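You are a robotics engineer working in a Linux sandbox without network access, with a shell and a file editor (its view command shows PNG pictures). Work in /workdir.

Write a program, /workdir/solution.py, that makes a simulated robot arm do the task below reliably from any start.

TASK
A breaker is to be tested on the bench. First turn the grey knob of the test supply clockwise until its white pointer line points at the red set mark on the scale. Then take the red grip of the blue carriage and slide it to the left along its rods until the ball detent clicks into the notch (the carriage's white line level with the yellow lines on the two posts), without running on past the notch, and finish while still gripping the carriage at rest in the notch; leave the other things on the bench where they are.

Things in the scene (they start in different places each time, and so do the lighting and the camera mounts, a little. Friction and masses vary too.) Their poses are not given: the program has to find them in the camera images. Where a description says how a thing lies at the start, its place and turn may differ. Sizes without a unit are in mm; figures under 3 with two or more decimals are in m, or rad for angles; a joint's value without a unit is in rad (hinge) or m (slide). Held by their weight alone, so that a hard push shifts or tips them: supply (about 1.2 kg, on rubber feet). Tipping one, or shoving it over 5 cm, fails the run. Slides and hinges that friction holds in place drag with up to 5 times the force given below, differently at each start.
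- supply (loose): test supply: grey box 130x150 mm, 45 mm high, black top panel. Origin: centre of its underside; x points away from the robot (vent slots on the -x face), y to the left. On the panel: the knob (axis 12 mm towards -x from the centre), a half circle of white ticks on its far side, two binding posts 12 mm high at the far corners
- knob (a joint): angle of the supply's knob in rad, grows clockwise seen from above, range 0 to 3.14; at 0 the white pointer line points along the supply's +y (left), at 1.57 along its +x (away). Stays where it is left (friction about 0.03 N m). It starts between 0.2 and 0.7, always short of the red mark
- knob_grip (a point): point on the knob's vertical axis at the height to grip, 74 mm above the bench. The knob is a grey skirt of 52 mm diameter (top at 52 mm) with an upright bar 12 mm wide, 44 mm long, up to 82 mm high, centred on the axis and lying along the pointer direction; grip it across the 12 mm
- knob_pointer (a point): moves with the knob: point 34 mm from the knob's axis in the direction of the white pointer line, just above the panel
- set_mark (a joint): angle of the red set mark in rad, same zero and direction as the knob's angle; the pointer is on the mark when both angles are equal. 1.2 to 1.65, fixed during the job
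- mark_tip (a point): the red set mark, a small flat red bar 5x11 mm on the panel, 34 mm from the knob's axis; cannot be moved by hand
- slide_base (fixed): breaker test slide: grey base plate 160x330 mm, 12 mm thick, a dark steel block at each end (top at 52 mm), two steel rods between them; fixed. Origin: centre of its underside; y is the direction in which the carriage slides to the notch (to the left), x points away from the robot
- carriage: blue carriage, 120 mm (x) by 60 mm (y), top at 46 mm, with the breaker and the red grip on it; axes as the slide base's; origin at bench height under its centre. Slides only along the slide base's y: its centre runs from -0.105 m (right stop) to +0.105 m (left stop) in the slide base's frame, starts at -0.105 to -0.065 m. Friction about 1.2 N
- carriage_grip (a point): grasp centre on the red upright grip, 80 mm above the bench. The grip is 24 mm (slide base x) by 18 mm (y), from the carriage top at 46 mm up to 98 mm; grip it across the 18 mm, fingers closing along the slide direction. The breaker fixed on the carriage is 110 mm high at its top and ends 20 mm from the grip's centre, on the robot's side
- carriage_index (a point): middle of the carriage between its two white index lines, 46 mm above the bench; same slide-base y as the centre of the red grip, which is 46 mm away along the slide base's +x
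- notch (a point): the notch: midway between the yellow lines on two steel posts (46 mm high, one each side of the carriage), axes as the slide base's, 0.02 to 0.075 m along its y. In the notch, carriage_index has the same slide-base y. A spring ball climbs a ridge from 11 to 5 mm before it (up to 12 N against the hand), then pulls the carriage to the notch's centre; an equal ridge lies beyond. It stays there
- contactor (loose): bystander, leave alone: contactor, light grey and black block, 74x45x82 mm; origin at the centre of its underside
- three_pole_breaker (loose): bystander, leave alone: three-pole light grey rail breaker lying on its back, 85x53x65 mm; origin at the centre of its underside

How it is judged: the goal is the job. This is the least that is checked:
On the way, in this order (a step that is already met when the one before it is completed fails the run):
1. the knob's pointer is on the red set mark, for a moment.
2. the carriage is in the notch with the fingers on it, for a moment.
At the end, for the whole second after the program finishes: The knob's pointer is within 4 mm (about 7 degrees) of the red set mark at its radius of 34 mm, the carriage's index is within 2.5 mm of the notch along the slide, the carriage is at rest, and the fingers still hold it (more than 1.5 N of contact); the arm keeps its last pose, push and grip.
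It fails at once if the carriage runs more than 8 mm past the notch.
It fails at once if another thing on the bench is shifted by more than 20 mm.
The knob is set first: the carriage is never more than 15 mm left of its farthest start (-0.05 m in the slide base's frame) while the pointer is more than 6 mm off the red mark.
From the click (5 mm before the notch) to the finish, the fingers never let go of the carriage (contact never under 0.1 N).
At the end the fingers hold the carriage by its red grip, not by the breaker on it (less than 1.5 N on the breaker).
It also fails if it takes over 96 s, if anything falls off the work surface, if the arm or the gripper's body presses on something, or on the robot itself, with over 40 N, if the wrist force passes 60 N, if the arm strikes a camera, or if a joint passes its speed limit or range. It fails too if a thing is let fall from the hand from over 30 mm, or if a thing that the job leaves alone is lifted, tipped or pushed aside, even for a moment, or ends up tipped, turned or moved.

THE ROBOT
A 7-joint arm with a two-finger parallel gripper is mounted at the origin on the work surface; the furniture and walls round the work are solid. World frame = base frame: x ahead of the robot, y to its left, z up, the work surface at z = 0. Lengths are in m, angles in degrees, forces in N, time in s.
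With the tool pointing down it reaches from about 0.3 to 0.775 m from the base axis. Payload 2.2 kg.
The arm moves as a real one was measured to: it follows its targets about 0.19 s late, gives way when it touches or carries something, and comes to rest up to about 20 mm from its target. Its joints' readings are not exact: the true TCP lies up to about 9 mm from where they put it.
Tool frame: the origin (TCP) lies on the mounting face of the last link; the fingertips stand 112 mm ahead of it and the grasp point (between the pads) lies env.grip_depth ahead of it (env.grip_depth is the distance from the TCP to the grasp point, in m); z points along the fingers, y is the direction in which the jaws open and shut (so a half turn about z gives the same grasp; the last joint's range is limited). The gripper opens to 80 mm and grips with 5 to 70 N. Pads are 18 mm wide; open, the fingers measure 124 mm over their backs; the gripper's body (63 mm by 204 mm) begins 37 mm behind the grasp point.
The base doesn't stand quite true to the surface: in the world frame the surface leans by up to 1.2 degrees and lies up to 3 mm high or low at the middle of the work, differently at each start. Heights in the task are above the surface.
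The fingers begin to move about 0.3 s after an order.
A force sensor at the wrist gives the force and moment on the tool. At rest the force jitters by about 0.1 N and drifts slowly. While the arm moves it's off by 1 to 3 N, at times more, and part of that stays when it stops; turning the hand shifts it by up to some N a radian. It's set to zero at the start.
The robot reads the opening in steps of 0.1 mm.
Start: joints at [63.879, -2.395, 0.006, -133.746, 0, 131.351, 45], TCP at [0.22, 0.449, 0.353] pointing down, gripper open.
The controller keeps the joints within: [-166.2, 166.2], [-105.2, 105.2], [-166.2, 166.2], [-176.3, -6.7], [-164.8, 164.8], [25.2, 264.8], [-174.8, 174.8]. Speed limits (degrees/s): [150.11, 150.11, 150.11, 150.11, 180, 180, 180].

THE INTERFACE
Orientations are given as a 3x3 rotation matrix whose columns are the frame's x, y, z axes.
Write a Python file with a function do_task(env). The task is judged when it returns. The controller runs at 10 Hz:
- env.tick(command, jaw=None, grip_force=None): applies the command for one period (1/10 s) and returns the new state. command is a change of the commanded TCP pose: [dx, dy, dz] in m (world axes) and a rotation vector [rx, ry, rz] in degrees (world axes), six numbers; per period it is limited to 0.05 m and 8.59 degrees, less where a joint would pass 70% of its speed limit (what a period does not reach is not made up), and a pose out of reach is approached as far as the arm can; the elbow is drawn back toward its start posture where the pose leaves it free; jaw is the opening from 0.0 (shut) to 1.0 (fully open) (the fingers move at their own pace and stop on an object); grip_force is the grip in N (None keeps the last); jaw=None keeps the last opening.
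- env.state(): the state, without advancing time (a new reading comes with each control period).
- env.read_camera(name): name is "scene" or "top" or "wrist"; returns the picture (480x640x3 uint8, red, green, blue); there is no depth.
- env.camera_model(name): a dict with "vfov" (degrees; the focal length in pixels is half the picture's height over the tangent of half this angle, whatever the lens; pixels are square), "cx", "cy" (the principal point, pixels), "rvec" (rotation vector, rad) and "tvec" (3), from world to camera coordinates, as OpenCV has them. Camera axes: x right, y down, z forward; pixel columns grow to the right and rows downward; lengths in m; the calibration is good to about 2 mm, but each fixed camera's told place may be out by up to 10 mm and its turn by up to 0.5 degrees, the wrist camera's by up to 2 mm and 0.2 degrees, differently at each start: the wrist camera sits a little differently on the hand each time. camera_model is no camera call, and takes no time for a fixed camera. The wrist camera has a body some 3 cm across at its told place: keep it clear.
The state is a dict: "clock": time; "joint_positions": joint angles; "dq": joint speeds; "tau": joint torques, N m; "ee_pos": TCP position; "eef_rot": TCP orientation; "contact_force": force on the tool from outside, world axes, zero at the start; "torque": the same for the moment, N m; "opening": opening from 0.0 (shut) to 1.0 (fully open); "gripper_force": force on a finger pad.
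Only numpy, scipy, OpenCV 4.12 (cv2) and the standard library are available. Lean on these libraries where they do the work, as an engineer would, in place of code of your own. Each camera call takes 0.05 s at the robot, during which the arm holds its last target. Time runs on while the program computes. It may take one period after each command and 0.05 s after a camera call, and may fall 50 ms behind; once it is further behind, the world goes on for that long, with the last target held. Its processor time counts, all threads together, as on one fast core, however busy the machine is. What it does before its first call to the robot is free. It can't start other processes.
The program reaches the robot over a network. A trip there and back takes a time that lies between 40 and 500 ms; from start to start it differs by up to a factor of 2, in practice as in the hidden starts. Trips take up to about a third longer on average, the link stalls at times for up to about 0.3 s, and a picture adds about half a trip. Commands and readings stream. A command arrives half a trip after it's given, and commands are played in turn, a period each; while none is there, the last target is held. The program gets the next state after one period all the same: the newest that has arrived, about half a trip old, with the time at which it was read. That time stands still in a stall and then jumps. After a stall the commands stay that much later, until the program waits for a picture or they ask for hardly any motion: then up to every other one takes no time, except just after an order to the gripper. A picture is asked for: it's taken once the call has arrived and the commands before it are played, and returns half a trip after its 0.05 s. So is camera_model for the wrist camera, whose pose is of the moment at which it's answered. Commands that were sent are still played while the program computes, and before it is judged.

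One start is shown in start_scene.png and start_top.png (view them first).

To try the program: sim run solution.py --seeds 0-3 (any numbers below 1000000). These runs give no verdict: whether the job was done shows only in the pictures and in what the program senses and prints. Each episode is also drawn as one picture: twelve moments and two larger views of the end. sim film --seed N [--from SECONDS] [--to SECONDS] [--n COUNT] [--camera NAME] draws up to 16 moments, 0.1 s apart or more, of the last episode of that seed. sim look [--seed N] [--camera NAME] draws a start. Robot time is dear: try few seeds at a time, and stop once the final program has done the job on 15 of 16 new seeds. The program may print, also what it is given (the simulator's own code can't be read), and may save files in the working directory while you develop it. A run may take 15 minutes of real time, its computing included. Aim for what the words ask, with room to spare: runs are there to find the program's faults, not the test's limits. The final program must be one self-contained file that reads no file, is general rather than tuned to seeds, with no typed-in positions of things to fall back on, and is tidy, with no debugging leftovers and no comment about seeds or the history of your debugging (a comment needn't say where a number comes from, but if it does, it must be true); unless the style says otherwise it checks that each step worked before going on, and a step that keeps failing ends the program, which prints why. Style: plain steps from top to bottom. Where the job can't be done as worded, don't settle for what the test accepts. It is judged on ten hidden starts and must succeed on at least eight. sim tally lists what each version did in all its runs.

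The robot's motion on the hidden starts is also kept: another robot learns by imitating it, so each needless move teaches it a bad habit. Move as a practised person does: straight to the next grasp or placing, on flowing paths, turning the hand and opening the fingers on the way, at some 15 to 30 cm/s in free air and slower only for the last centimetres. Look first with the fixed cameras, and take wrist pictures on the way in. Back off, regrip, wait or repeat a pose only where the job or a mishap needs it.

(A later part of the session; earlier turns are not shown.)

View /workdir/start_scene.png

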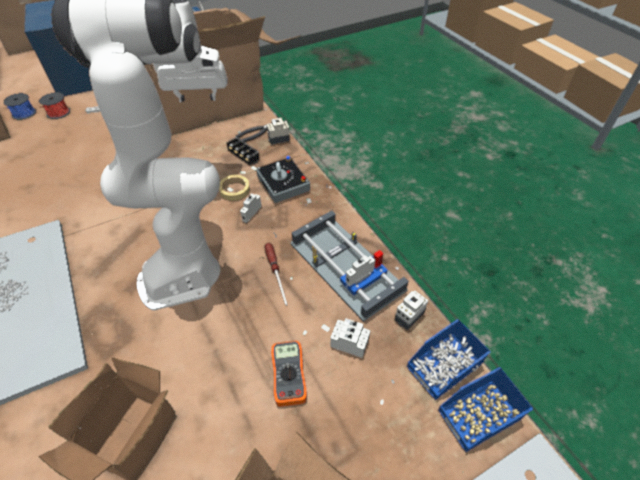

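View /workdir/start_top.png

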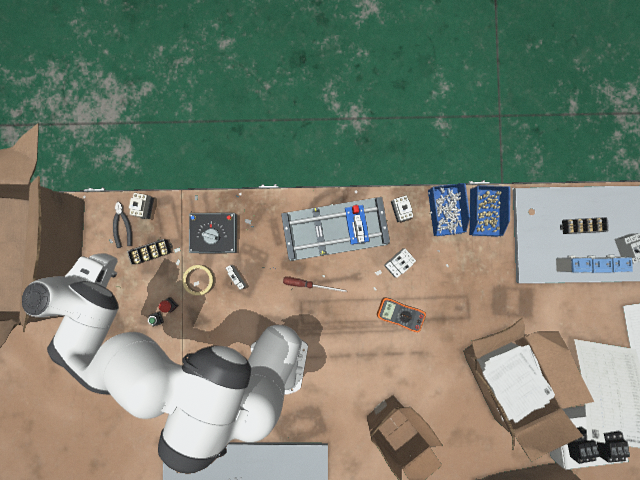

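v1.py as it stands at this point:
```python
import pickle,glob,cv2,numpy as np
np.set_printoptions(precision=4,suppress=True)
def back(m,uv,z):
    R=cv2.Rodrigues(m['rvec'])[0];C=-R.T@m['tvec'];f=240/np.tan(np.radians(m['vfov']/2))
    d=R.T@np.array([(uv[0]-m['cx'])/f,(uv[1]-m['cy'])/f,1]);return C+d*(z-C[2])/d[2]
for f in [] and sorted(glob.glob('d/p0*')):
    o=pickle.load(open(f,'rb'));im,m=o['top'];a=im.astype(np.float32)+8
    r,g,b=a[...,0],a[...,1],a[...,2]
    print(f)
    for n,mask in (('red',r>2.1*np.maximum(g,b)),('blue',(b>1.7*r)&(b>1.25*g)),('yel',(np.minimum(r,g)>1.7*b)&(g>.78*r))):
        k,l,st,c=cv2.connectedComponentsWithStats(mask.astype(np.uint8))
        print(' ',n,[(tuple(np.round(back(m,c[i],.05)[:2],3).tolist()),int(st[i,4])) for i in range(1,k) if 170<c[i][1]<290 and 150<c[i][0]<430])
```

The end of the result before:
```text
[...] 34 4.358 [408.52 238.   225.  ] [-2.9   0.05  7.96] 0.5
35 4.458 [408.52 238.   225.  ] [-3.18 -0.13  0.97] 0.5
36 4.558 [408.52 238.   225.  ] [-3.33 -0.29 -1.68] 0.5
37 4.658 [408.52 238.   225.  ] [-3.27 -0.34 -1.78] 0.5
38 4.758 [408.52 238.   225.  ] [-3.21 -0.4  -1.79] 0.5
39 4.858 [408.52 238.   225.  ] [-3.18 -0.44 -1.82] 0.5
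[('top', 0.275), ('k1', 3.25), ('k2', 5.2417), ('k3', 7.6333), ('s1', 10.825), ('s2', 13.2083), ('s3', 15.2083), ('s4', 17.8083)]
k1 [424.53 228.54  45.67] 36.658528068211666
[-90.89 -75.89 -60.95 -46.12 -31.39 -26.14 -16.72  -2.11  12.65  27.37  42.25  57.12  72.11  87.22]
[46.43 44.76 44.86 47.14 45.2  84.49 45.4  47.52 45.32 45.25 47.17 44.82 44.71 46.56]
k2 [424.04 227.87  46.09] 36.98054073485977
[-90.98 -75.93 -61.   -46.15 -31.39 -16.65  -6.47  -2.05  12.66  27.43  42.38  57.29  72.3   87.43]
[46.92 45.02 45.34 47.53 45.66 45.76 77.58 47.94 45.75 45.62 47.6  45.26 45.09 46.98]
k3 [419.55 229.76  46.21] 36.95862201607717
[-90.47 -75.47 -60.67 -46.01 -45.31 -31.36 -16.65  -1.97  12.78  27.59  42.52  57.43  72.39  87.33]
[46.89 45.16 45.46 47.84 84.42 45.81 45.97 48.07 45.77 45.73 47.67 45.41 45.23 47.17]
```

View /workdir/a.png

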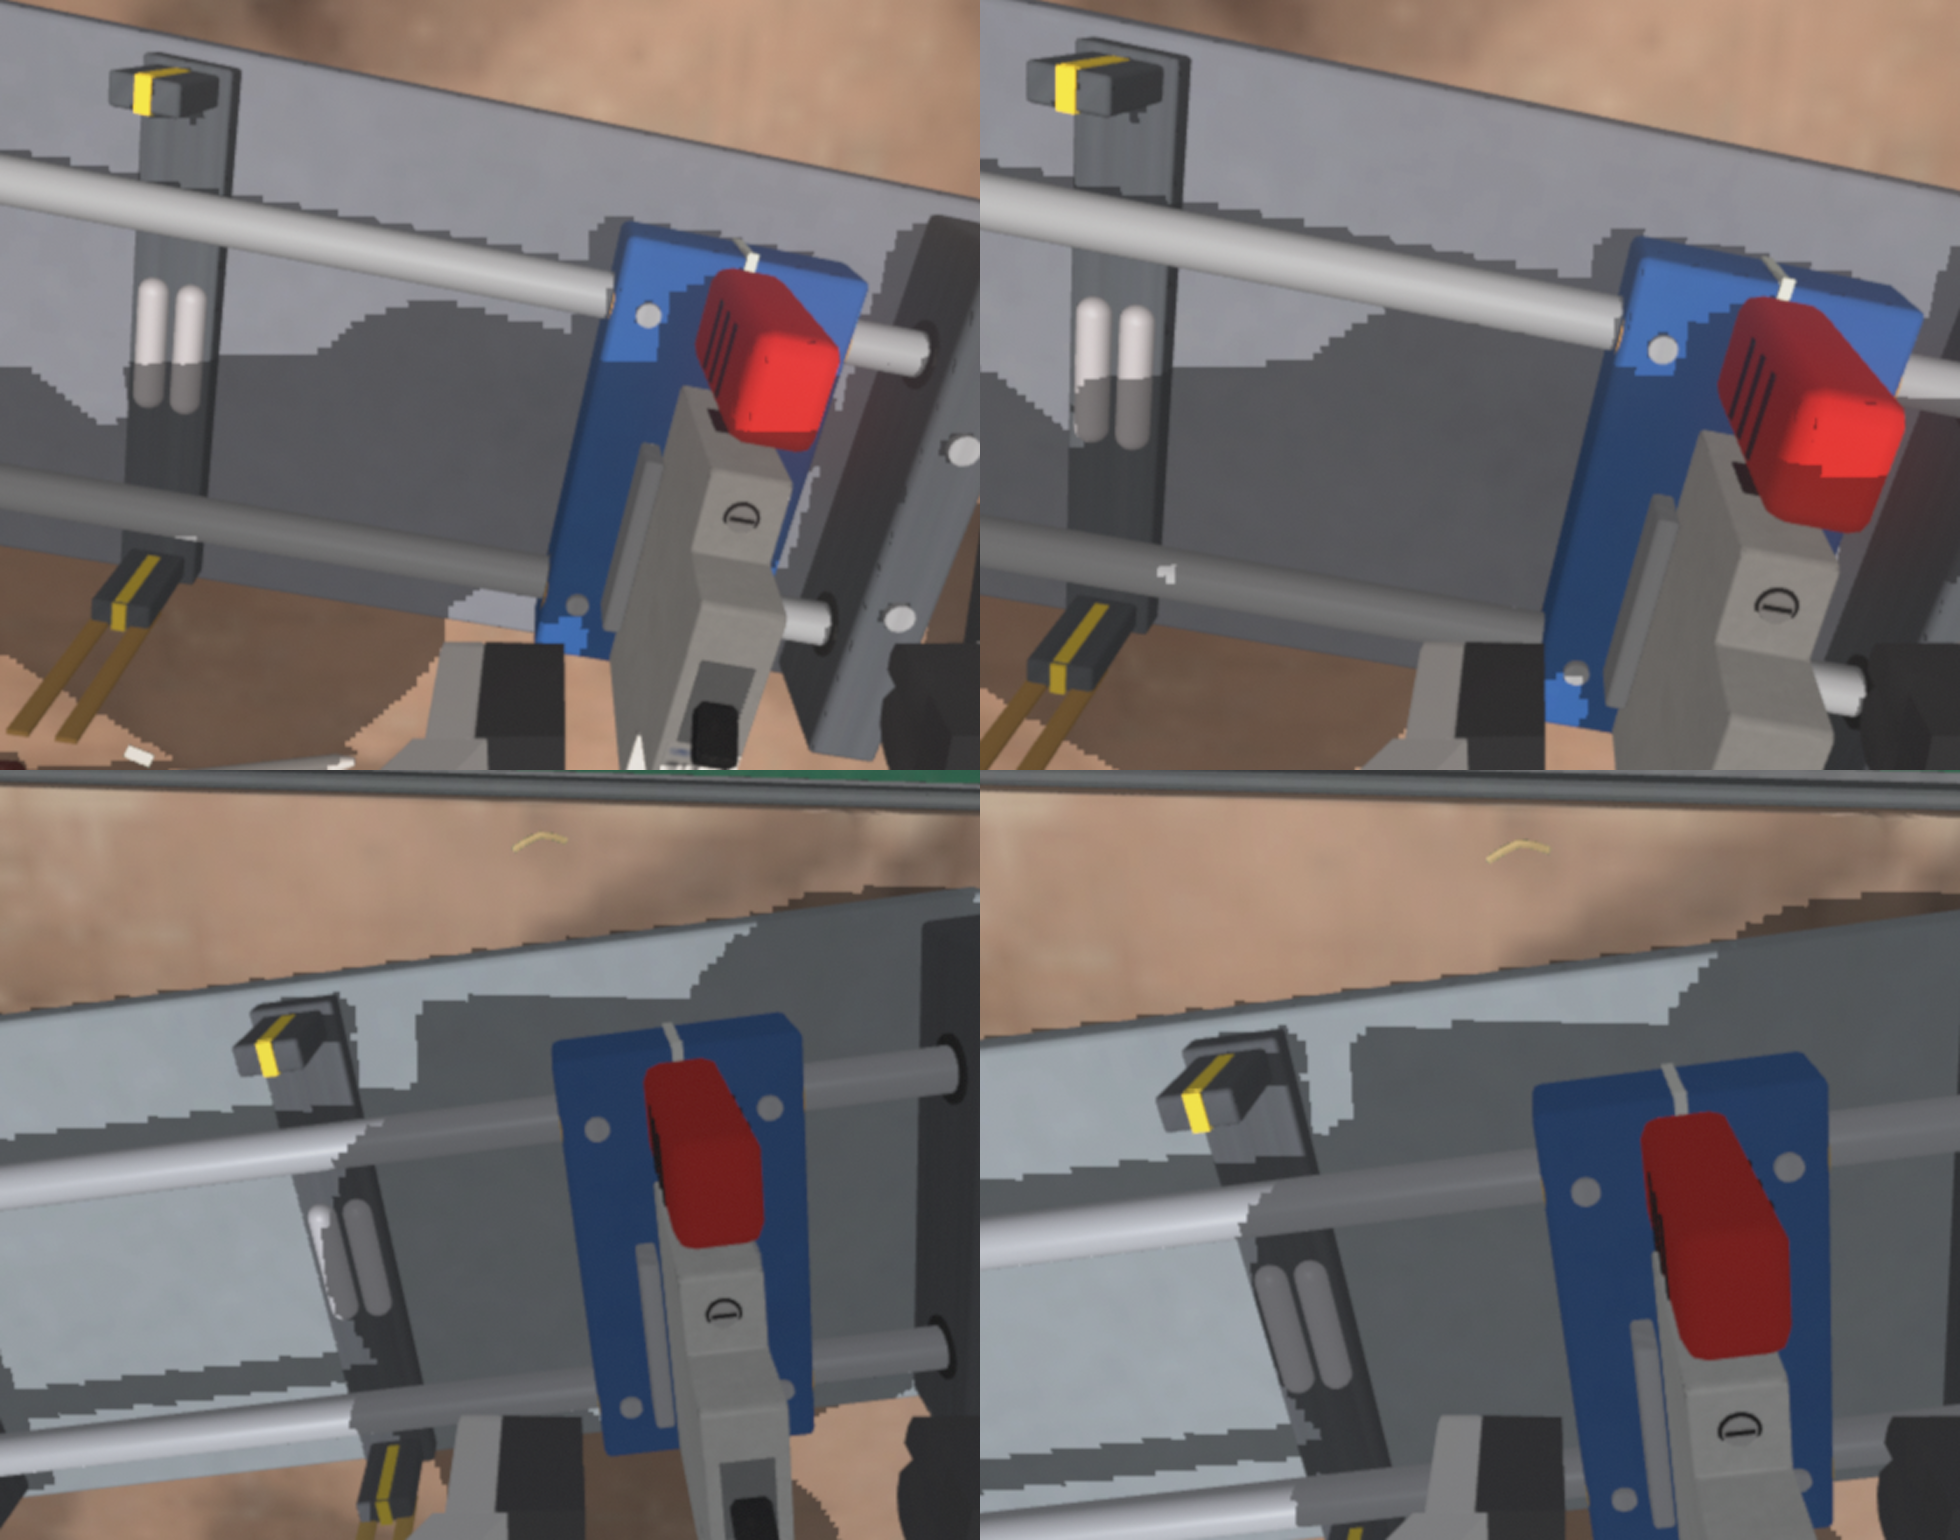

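```bash
cd /workdir; cat > v4.py <<'E'
import pickle,glob,cv2,numpy as np
from scipy.optimize import least_squares
from v1 import back
np.set_printoptions(precision=2,suppress=True,linewidth=160)
def proj(m,P,k1):
    R=cv2.Rodrigues(m['rvec'])[0];f=240/np.tan(np.radians(m['vfov']/2));q=P@R.T+m['tvec'];n=q[:,:2]/q[:,2:]
    return n*(1+k1*(n**2).sum(1,keepdims=True))*f+[m['cx'],m['cy']]
D=[]
for j,f in enumerate(sorted(glob.glob('d/p1*'))):
    log,pics=pickle.load(open(f,'rb'))
    for n,im,m,s in pics[1:4]:
        g=np.log(im.min(2).astype(np.float32)+10)
        th=cv2.morphologyEx(g,cv2.MORPH_TOPHAT,np.ones((15,15),np.uint8))
        k,l,st,c=cv2.connectedComponentsWithStats((th>.7).astype(np.uint8))
        a=im.astype(np.float32)+8;red=a[...,0]>1.7*a[...,1:].max(2)
        k2,l2,st2,c2=cv2.connectedComponentsWithStats(red.astype(np.uint8))
        i=min([i for i in range(1,k2) if st2[i,4]>100],key=lambda i:np.hypot(*(c2[i]-[450,180])))
        D.append((j,m,c[1:][(st[1:,4]>25)&(st[1:,4]<400)],c2[i]))
def res(x,k1=None):
    out=[]
    for i,(j,m,c,mk) in enumerate(D):
        p=x[3+5*i:8+5*i];a=p[3]+np.radians(90-15*np.arange(13));r=np.where(np.arange(13)%3==0,x[0],x[1]);a=np.r_[a,p[4]];r=np.r_[r,.034]
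        uv=proj(m,np.c_[p[0]+r*np.cos(a),p[1]+r*np.sin(a),0*a+p[2]],x[2])
        d=uv[:13,None]-c[None];k=np.linalg.norm(d,axis=2).argmin(1)
        out+= [np.clip(d[np.arange(13),k],-9,9).ravel(),uv[13]-mk]
    return np.concatenate(out)
x0=[.046,.044,0]+[.4212,.2218,.045,-.29,-.1]*3+[.4245,.2285,.045,-.03,0]*2+[.4195,.2297,.045,-.03,0]
r=least_squares(res,x0,loss='cauchy',x_scale='jac');print(r.x[:3]*1000);print(r.x[3:].reshape(-1,5)*1000);print(np.median(abs(r.fun)));print(r.fun.reshape(6,-1))
E
python3 v4.py
```

```text
[46. 44.  0.]
[[ 421.2   221.8    45.   -290.    -79.65]
 [ 421.2   221.8    45.   -290.    -70.55]
 [ 421.2   221.8    45.   -290.   -102.86]
 [ 424.5   228.5    45.    -30.    -49.93]
 [ 424.5   228.5    45.    -30.    -84.08]
 [ 419.5   229.7    45.    -30.   -104.14]]
2.4933088672288477
[[-5.18  0.26 -4.66 -0.41 -3.88 -0.69 -3.12 -0.45 -2.37 -0.12 -1.72  0.23 -1.37  0.78 -1.22  1.26 -1.54  1.7  -1.86  2.21 -2.07  2.53 -2.52  2.76 -4.47 -0.16
  -6.9   0.48]
 [-4.5   0.4  -3.49  0.16 -2.5  -0.07 -1.79  0.55 -0.36  0.15  0.09  1.21  0.81  1.64  0.76  2.39  0.63  2.98 -0.67  3.17 -0.76  3.54 -1.38  3.68 -9.    9.
  -6.79  0.26]
 [-2.75  5.7  -2.59  5.09 -2.16  4.42 -1.57  3.91 -0.81  3.15  0.15  2.64  1.18  2.95  1.98  3.01  2.77  3.43  3.19  3.85  3.21  4.3   3.11  4.83  2.52  5.15
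  -0.88  7.92]
 [-1.53  2.05 -2.24  2.04 -2.87  1.75 -3.56  1.92 -3.84  1.36 -3.87  0.92 -4.28  0.56 -3.83  0.24 -3.35 -0.03 -3.3  -0.25 -2.75 -0.44 -2.49 -0.8  -1.99 -0.7
  -7.47 -0.26]
 [-0.41  0.8  -1.71  0.91 -2.9   0.87 -4.25  1.06 -4.94  0.02 -5.41 -0.63 -5.97 -1.17 -5.26 -1.78 -4.86 -2.41 -4.43 -2.86 -3.74 -3.35 -2.83 -3.48 -2.22 -3.87
  -8.72  0.43]
 [ 3.57  2.06  3.    2.79  2.44  3.83  1.7   5.07  0.25  5.49 -1.06  5.58 -2.48  6.33 -3.35  5.53 -3.94  4.6  -4.74  4.28 -4.29  3.23 -4.06  2.44 -3.83  1.65
  -0.05  9.18]]
```

```bash
cd /workdir; sed -i "s/r=least_squares(res,x0,loss='cauchy',x_scale='jac')/r=least_squares(res,x0,loss='soft_l1',x_scale=.01);r=least_squares(res,r.x,loss='cauchy',x_scale=.01)/; s/x0=\[.046,.044,0\]/x0=[.0455,.0435,0.001]/; s/k=np.linalg.norm(d,axis=2)/k=np.linalg.norm(d,axis=2)/; s/,-9,9)/,-15,15)/; s/;a=np.r_\[a,p\[4\]\]/;a=np.r_[a,p[4]+.1]/; s/-.03,0\]/-.03,-.2]/g" v4.py; python3 v4.py
```

```text
[ 44.35  42.34 -40.43]
[[ 423.38  223.11   49.51 -288.94 -210.77]
 [ 423.04  223.76   48.86 -286.73 -209.95]
 [ 424.28  222.02   48.01 -289.79 -208.16]
 [ 426.17  233.08   56.    -32.5  -180.28]
 [ 425.89  233.52   55.64  -29.76 -177.77]
 [ 425.48  231.99   55.5   -28.83 -172.56]]
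0.1489337496116221
[[ -0.08   0.29  -0.11  -0.    -0.04  -0.17   0.    -0.08   0.05   0.1    0.16   0.06   0.21   0.07   0.19   0.04  -0.02  -0.06  -0.01   0.02   0.14  -0.04
    0.19  -0.05  -1.22  -3.    -0.17   0.1 ]
 [ -0.44   0.03  -0.06   0.13   0.07  -0.06  -0.15   0.29   0.38  -0.29   0.1    0.26   0.37  -0.01   0.17   0.14   0.21   0.1   -0.63  -0.23  -0.13  -0.21
   -0.03  -0.25 -15.    15.    -0.02   0.01]
 [ -0.42   0.58  -0.15   0.44   0.     0.22   0.02   0.03   0.21  -0.15   0.32  -0.34   0.39  -0.03   0.24   0.08   0.2    0.18   0.05   0.04  -0.24  -0.08
   -0.31  -0.2   -0.55  -0.47  -0.    -0.22]
 [  0.38  -0.26   0.3   -0.01   0.12  -0.19  -0.09  -0.06  -0.29  -0.    -0.23  -0.07  -0.41  -0.15  -0.32  -0.     0.     0.05   0.04   0.2    0.15   0.16
    0.14  -0.     0.4    0.44  -0.15   0.05]
 [  0.25  -0.27   0.32  -0.04   0.25  -0.1    0.04  -0.07  -0.22  -0.13  -0.35  -0.13  -0.5   -0.17  -0.32   0.05  -0.23   0.02   0.06   0.16   0.02   0.06
    0.42   0.33   0.55   0.47  -0.19   0.06]
 [  0.16   0.23   0.24  -0.05   0.2   -0.08  -0.02  -0.21  -0.03  -0.04  -0.11  -0.29  -0.24  -0.01  -0.24   0.14  -0.15  -0.12  -0.2    0.11  -0.02   0.19
    0.09   0.24   0.36   0.25   0.05  -0.29]]
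```

```bash
cd /workdir; cat > v5.py <<'E'
import pickle,glob,cv2,numpy as np
from scipy.optimize import least_squares
fs=sorted(glob.glob('d/p1*'))
log,pics=pickle.load(open(fs[1],'rb'))
for n,im,m,s in pics[4:8]:
    g=cv2.GaussianBlur(im[...,0].astype(np.float32),(0,0),1);gy=np.gradient(g,axis=0)
    pts=[]
    for u in range(5,635,5):
        col=im[:130,u].astype(int);v0=np.argmax((col[:,0]>col[:,2]*1.25)&(col[:,0]>col[:,1]));v=v0-4+np.argmax(gy[v0-4:v0+5,u]);a,b,c=gy[v-1:v+2,u];pts.append((u,v+.5*(a-c)/(a-2*b+c)))
    p=(np.array(pts)-[m['cx'],m['cy']])/530.7
    def r(x):
        q=p*(1-x[0]*(p**2).sum(1,keepdims=True));return (q[:,1]-x[1]*q[:,0]-x[2])*530
    o=least_squares(r,[0,0,-.3],loss='cauchy');print(n,o.x,np.median(abs(o.fun)))
E
python3 v5.py
```

```text
s1 [-0.00125169  0.02031584 -0.30983585] 0.11520405891576435
s2 [-0.00183964  0.0292301  -0.34113841] 0.10592435943158174
s3 [-0.00497406  0.02634306 -0.33801055] 0.11890029820306486
s4 [ 0.00601359  0.04872011 -0.30738292] 0.1082046731099287
```

```bash
cd /workdir; cat > v6.py <<'E'
import pickle,glob,cv2,numpy as np,itertools
from scipy.optimize import least_squares
from v1 import back
np.set_printoptions(precision=2,suppress=True,linewidth=200)
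def proj(m,P):
    R=cv2.Rodrigues(m['rvec'])[0];f=240/np.tan(np.radians(m['vfov']/2));q=P@R.T+m['tvec'];n=q[:,:2]/q[:,2:]
    return n*f+[m['cx'],m['cy']],f/q[:,2]
def place(p,P):
    c,s=np.cos(p[3]),np.sin(p[3]);return P@np.array([[c,s,0],[-s,c,0],[0,0,1]])+p[:3]
A=np.radians(np.arange(0,360,10));DIR=np.c_[np.cos(A),np.sin(A)]
D=[];V=[]
for j,f in enumerate(sorted(glob.glob('d/p1*'))):
    log,pics=pickle.load(open(f,'rb'))
    for n,im,m,s in pics[5:7]:
        a=im.astype(np.float32)+8;r,g,b=a[...,0],a[...,1],a[...,2]
        M=[(b>1.5*r)&(b>1.2*g),r>2*np.maximum(g,b),(np.minimum(r,g)>1.6*b)&(g>.8*r)]
        V.append(np.dstack([M[0],M[2],M[1]]).astype(np.uint8)*255)
        S=[];C=[]
        for q,k in enumerate(M):
            k=k.astype(np.uint8)
            if q==2:k[300:]=0
            if q<2:k=cv2.morphologyEx(k,cv2.MORPH_OPEN,np.ones((3,3)))
            nn,l,st,c=cv2.connectedComponentsWithStats(k)
            i=1+st[1:,4].argmax();mask=(l==i) if q else np.isin(l,1+np.where(st[1:,4]>300)[0])
            S.append((np.argwhere(mask)[:,::-1]@DIR.T).max(0)+.3);C.append(c[i])
        G=back(m,C[1],.075);Y=back(m,C[2],.04);d=Y-G;yaw=np.arctan2(d[1],d[0])-np.pi/2+.025/np.hypot(*d[:2])
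        D.append((m,S,[G[0],G[1],0.,yaw,np.hypot(*d[:2])]))
cv2.imwrite('a.png',np.vstack([np.hstack(V[:2]),np.hstack(V[2:])]))
def sup(m,p,lo,hi,r):
    uv,sc=proj(m,place(p,np.array(list(itertools.product(*zip(np.array(lo)+r,np.array(hi)-r))))))
    return (uv@DIR.T+(r*sc)[:,None]).max(0)
def res(x):
    zb,rb,rr,y0,y1,yz,yw=x[:7];o=[]
    for i,(m,S,_) in enumerate(D):
        p=x[7+5*i:12+5*i]
        o+=[sup(m,p,[-.106,-.03,zb],[.014,.03,.046],rb)-S[0],sup(m,p,[-.012,-.009,.046-rr],[.012,.009,.098],rr)-S[1],sup(m,p,[y0,p[4]-yw,yz],[y1,p[4]+yw,.0463],0)-S[2]]
    return np.concatenate(o)
x0=np.r_[.02,.002,.003,.02,.03,.016,.0015,np.ravel([d[2] for d in D])]
r=least_squares(res,x0,loss='soft_l1',x_scale=.01);r=least_squares(res,r.x,loss='cauchy',x_scale=.01)
print(r.x[:7]*1000);print(r.x[7:].reshape(-1,5)*1000);np.set_printoptions(precision=0);print(r.fun.reshape(-1,36))
E
python3 v6.py; sed -i 's/x\[2\])/0)/' v4.py; python3 v4.py | head -8
```

View /workdir/a.png

```text
[22.02 -0.23  3.91 20.95 29.81 22.49  1.62]
[[ 403.62 -345.87  -13.06 -213.36  151.73]
 [ 403.78 -345.75   -9.89 -213.26  151.05]
 [ 454.94 -170.73   -5.3   114.52  100.9 ]
 [ 454.65 -170.48   -3.93  111.66  101.09]]
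[[ 1.  1. -1.  9. 19. 28. 36. 31. 18.  5. -9. -6. -6. -6. -6. -6. -5. -4. -4. -1. -1. -1. -0.  0.  1.  1.  1.  1.  0.  0. -0. -1. -2. -1. -0.  0.]
 [ 1.  0. -0.  0.  0.  0. -0.  0.  1.  1.  1.  0.  0. -0. -1. -2. -0.  6. 12. 14.  9.  7.  6.  5.  4.  3.  2.  1. -0.  0. -0. -0. -2. -2. -2. -1.]
 [-1.  1.  4.  7. 10.  7.  4.  0. -0.  0. -1. -0.  0.  0.  0.  0.  0. -0. -0. -0. -0. -0. -0.  0.  0. -0. -0.  1.  0.  0.  0.  0. -0. -0. -1. -1.]
 [ 2.  2.  2. 34. 70. 60. 49. 36. 22.  7. -8. -6. -5. -3. -1.  0.  2.  3.  5.  0. -2. -2. -1. -1. -0.  0.  1.  1.  1.  0. -0. -1. -1. -0.  1.  1.]
 [-0.  0.  0. -0.  0.  0. -0. -0.  0.  1.  0.  0.  0. -1. -2. -2. -1.  5. 11. 16.  9.  7.  6.  4.  3.  2.  2.  1.  0.  0.  0. -0. -2. -3. -2. -1.]
 [-2.  1.  5.  8. 12. 10.  6.  1. -0.  0. -0. -0. -0.  0.  0.  0.  0. -0. -0. -0. -0. -0.  0.  0. -0. -0.  0.  1.  1.  0.  0. -0. -0. -1. -1. -2.]
 [-1. -0.  0.  1.  1.  1.  0. -0. -1. -2. -1. -1. -1. -1. -0. -0. -1. -1. -4. -3. -2. -1. -1. -0.  1.  1.  0.  0. -0. -0. -1. -1. -1. -0.  0.  1.]
 [-0. -0.  0.  0.  0.  0.  0.  1.  1.  1.  1.  1.  0.  1.  1.  0. -0.  1.  0.  0.  0.  0.  0.  0.  1.  1.  0.  0.  0.  1.  0. -0. -0.  0. -1. -0.]
 [ 4.  7.  6.  3. -1. -0. -0. -0. -0. -0. -0.  0.  0.  1.  1.  0. -0. -0.  0.  0.  0.  0. -0. -0.  0. -0. -0.  0.  0.  0.  0.  0.  0.  0.  0.  1.]
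 [-1. -0.  0.  1.  1.  1.  1.  1.  0.  5.  5.  4.  4.  3.  3.  2.  1. -1. -4. -3. -2. -1. -1. -0.  0.  1.  1. -1. -0. -0. -1. -1. -2. -0.  0.  1.]
 [-0. -0. -0. -0. -1. -1. -0.  0. -0. -0. -0. -0. -0. -0.  0.  0. -1.  1. -1. -1. -0. -0. -0. -0.  1.  1.  1.  1.  1.  1.  0.  0.  0.  0. -1. -1.]
 [ 5.  8.  9.  4. -1. -1. -1. -1. -1.  0.  0.  0.  0.  0.  0.  0. -0. -1. -0. -0.  0.  0. -0. -0. -0. -0. -0. -0. -0. -0. -0.  0.  0. -0. -0.  1.]]
[   44.3     42.3  10459.75]
[[ 423.13  222.88   48.5  -290.68 -213.14]
 [ 422.78  223.39   47.37 -290.64 -215.89]
 [ 424.03  222.15   47.17 -292.22 -213.49]
 [ 426.05  232.95   55.44  -33.56 -181.94]
 [ 425.76  233.26   54.62  -32.48 -182.62]
 [ 425.28  232.03   54.87  -29.84 -176.94]]
0.1673701056189003
```

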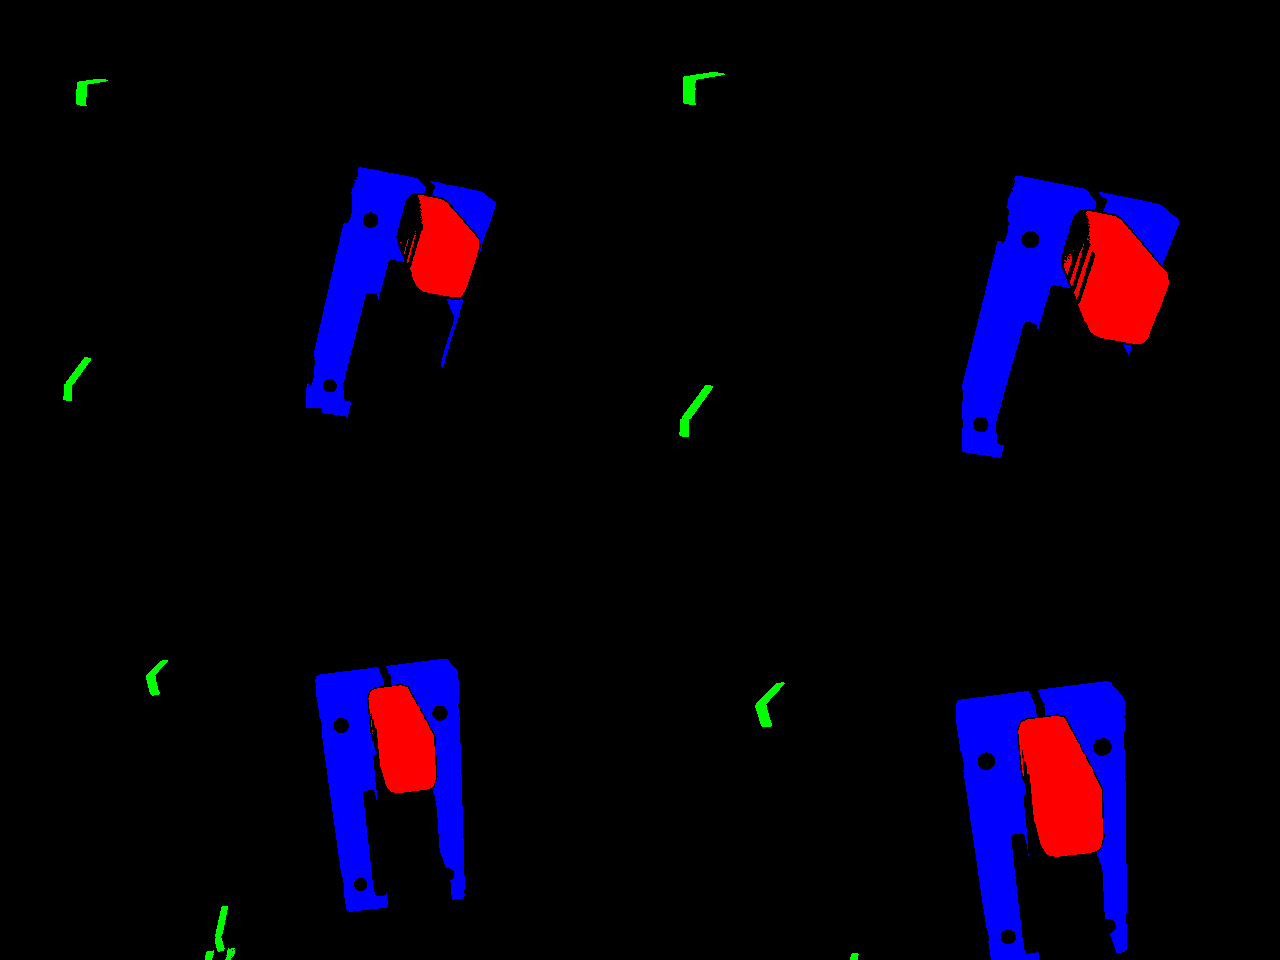

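```bash
cd /workdir; python3 - <<'E'
s=open('v6.py').read()
s=s[:s.index('def res(x)')].replace("r>2*np.maximum(g,b)","(r>1.7*g)&(r>1.4*b)&(b>.8*g)")+'''
def res(x):
    zb,xa,xb,hw,rr,y0,y1,yz,yw=x[:9];o=[]
    for i,(m,S,_) in enumerate(D):
        p=x[9+5*i:14+5*i]
        Y=np.array([[a,p[4]+s*yw,z] for a,z in((y0,.0463),(y1,.0463),(y1,yz)) for s in(-1,1)])
        o+=[sup(m,p,[xa,-hw,zb],[xb,hw,.046],.001)-S[0],sup(m,p,[-.012,-.009,.046-rr],[.012,.009,.098],rr)-S[1],(proj(m,place(p,Y))[0]@DIR.T).max(0)-S[2]]
    P=x[9:].reshape(-1,5)
    return np.concatenate(o+[3000*(P[0::2,2]-P[1::2,2])])
x0=np.r_[.02,-.106,.014,.03,.003,.02,.03,.016,.0015,np.ravel([d[2] for d in D])]
r=least_squares(res,x0,loss='soft_l1',x_scale=.01);r=least_squares(res,r.x,loss='cauchy',x_scale=.01)
print(r.x[:9]*1000);print(r.x[9:].reshape(-1,5)*1000);np.set_printoptions(precision=0);print(r.fun[:-2].reshape(-1,36))
'''
open('v7.py','w').write(s)
E
python3 v7.py
```

```text
[  22.84 -107.61   14.66   30.77    3.28   21.26   30.04   22.86   -1.94]
[[ 403.43 -345.98  -13.82 -211.38  151.83]
 [ 403.65 -345.71  -10.59 -211.15  150.96]
 [ 454.57 -170.76   -6.39  116.51  101.05]
 [ 454.18 -170.66   -5.13  113.5   101.5 ]]
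[[ 1.  1. -1.  9. 19. 28. 37. 31. 18.  6. -8. -5. -6. -6. -5. -5. -4. -4. -3. -1. -0. -0.  0.  0.  0.  1.  1.  1.  1.  1.  1. -0. -1. -1. -0.  0.]
 [ 0.  0. -1.  0.  0.  0.  0.  1.  1.  1.  0.  0.  1.  0. -1. -2. -1. -0.  0. -0. -1. -0.  1.  1.  1.  1.  0.  0. -1. -1. -1. -1. -2. -2. -1. -0.]
 [-0. -0. -0. -0. -0. -0. -0.  0.  0.  0. -1. -0.  0.  0.  0.  0.  0. -0. -0. -0. -0. -0. -0. -0. -0. -0. -0.  1. -0.  0.  0.  0.  0.  0.  0. -0.]
 [ 2.  2.  1. 34. 70. 60. 48. 36. 22.  7. -8. -6. -4. -2. -1.  1.  3.  4.  6.  1. -1. -1. -1. -0.  0.  0.  1.  2.  1.  1.  1. -0. -1. -0.  0.  1.]
 [ 0. -0. -0. -0.  0.  0.  0.  0.  0.  0. -0.  0.  1.  0. -1. -1. -1. -1. -0. -0. -0.  0.  0.  0.  1.  1.  1.  1. -1. -1. -0. -1. -2. -3. -2. -1.]
 [-1. -1. -1. -1. -1.  0.  0.  0.  1.  1. -0. -0. -0.  0.  0.  0. -0. -0. -0. -0. -0. -0. -0. -0. -0. -1. -0.  1.  0.  0.  0.  0.  0. -0. -0. -1.]
 [ 0.  0.  1.  1.  1.  0.  0. -0. -0. -2. -1. -1. -1. -0. -0. -0. -0. -0. -2. -2. -1. -1. -0. -0.  0.  0.  0.  0. -0. -0. -1. -1. -1. -0.  1.  1.]
 [-0. -0.  0. -0. -0.  0.  0.  1.  0.  1.  1.  1.  1.  1.  1.  1.  0.  0. -1. -0.  0.  0.  0.  0.  1.  1.  0.  0.  0.  0.  0.  0.  0. -0. -1. -1.]
 [ 1.  0. -0. -0. -0. -0. -0. -0. -1. -1. -0.  0.  0.  1.  1.  1. -0. -0.  1.  0.  0.  0.  0.  0.  0. -0. -1. -0.  0.  0.  0.  1.  1.  1.  1.  1.]
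 [-0. -0.  0.  0.  1.  1.  0.  0. -0.  5.  4.  4.  3.  3.  2.  2.  1. -0. -3. -3. -2. -1. -1. -1. -0.  0.  0. -1. -1. -0. -1. -1. -1.  0.  1.  1.]
 [-1. -0.  0. -0. -1. -1. -0. -0. -1. -0. -0. -0. -0.  0.  0.  0. -1. -1. -1. -1. -0. -0.  0.  0.  1.  1.  0.  1.  1.  1.  0.  0.  0.  0. -1. -1.]
 [ 0. -0.  0.  0.  0. -0. -0. -1. -1.  0.  0.  0.  0.  1.  0.  0. -0. -0. -0.  0.  0.  0. -0. -0. -0. -0. -1. -1. -0. -0.  0.  0.  0.  0.  0.  0.]]
```

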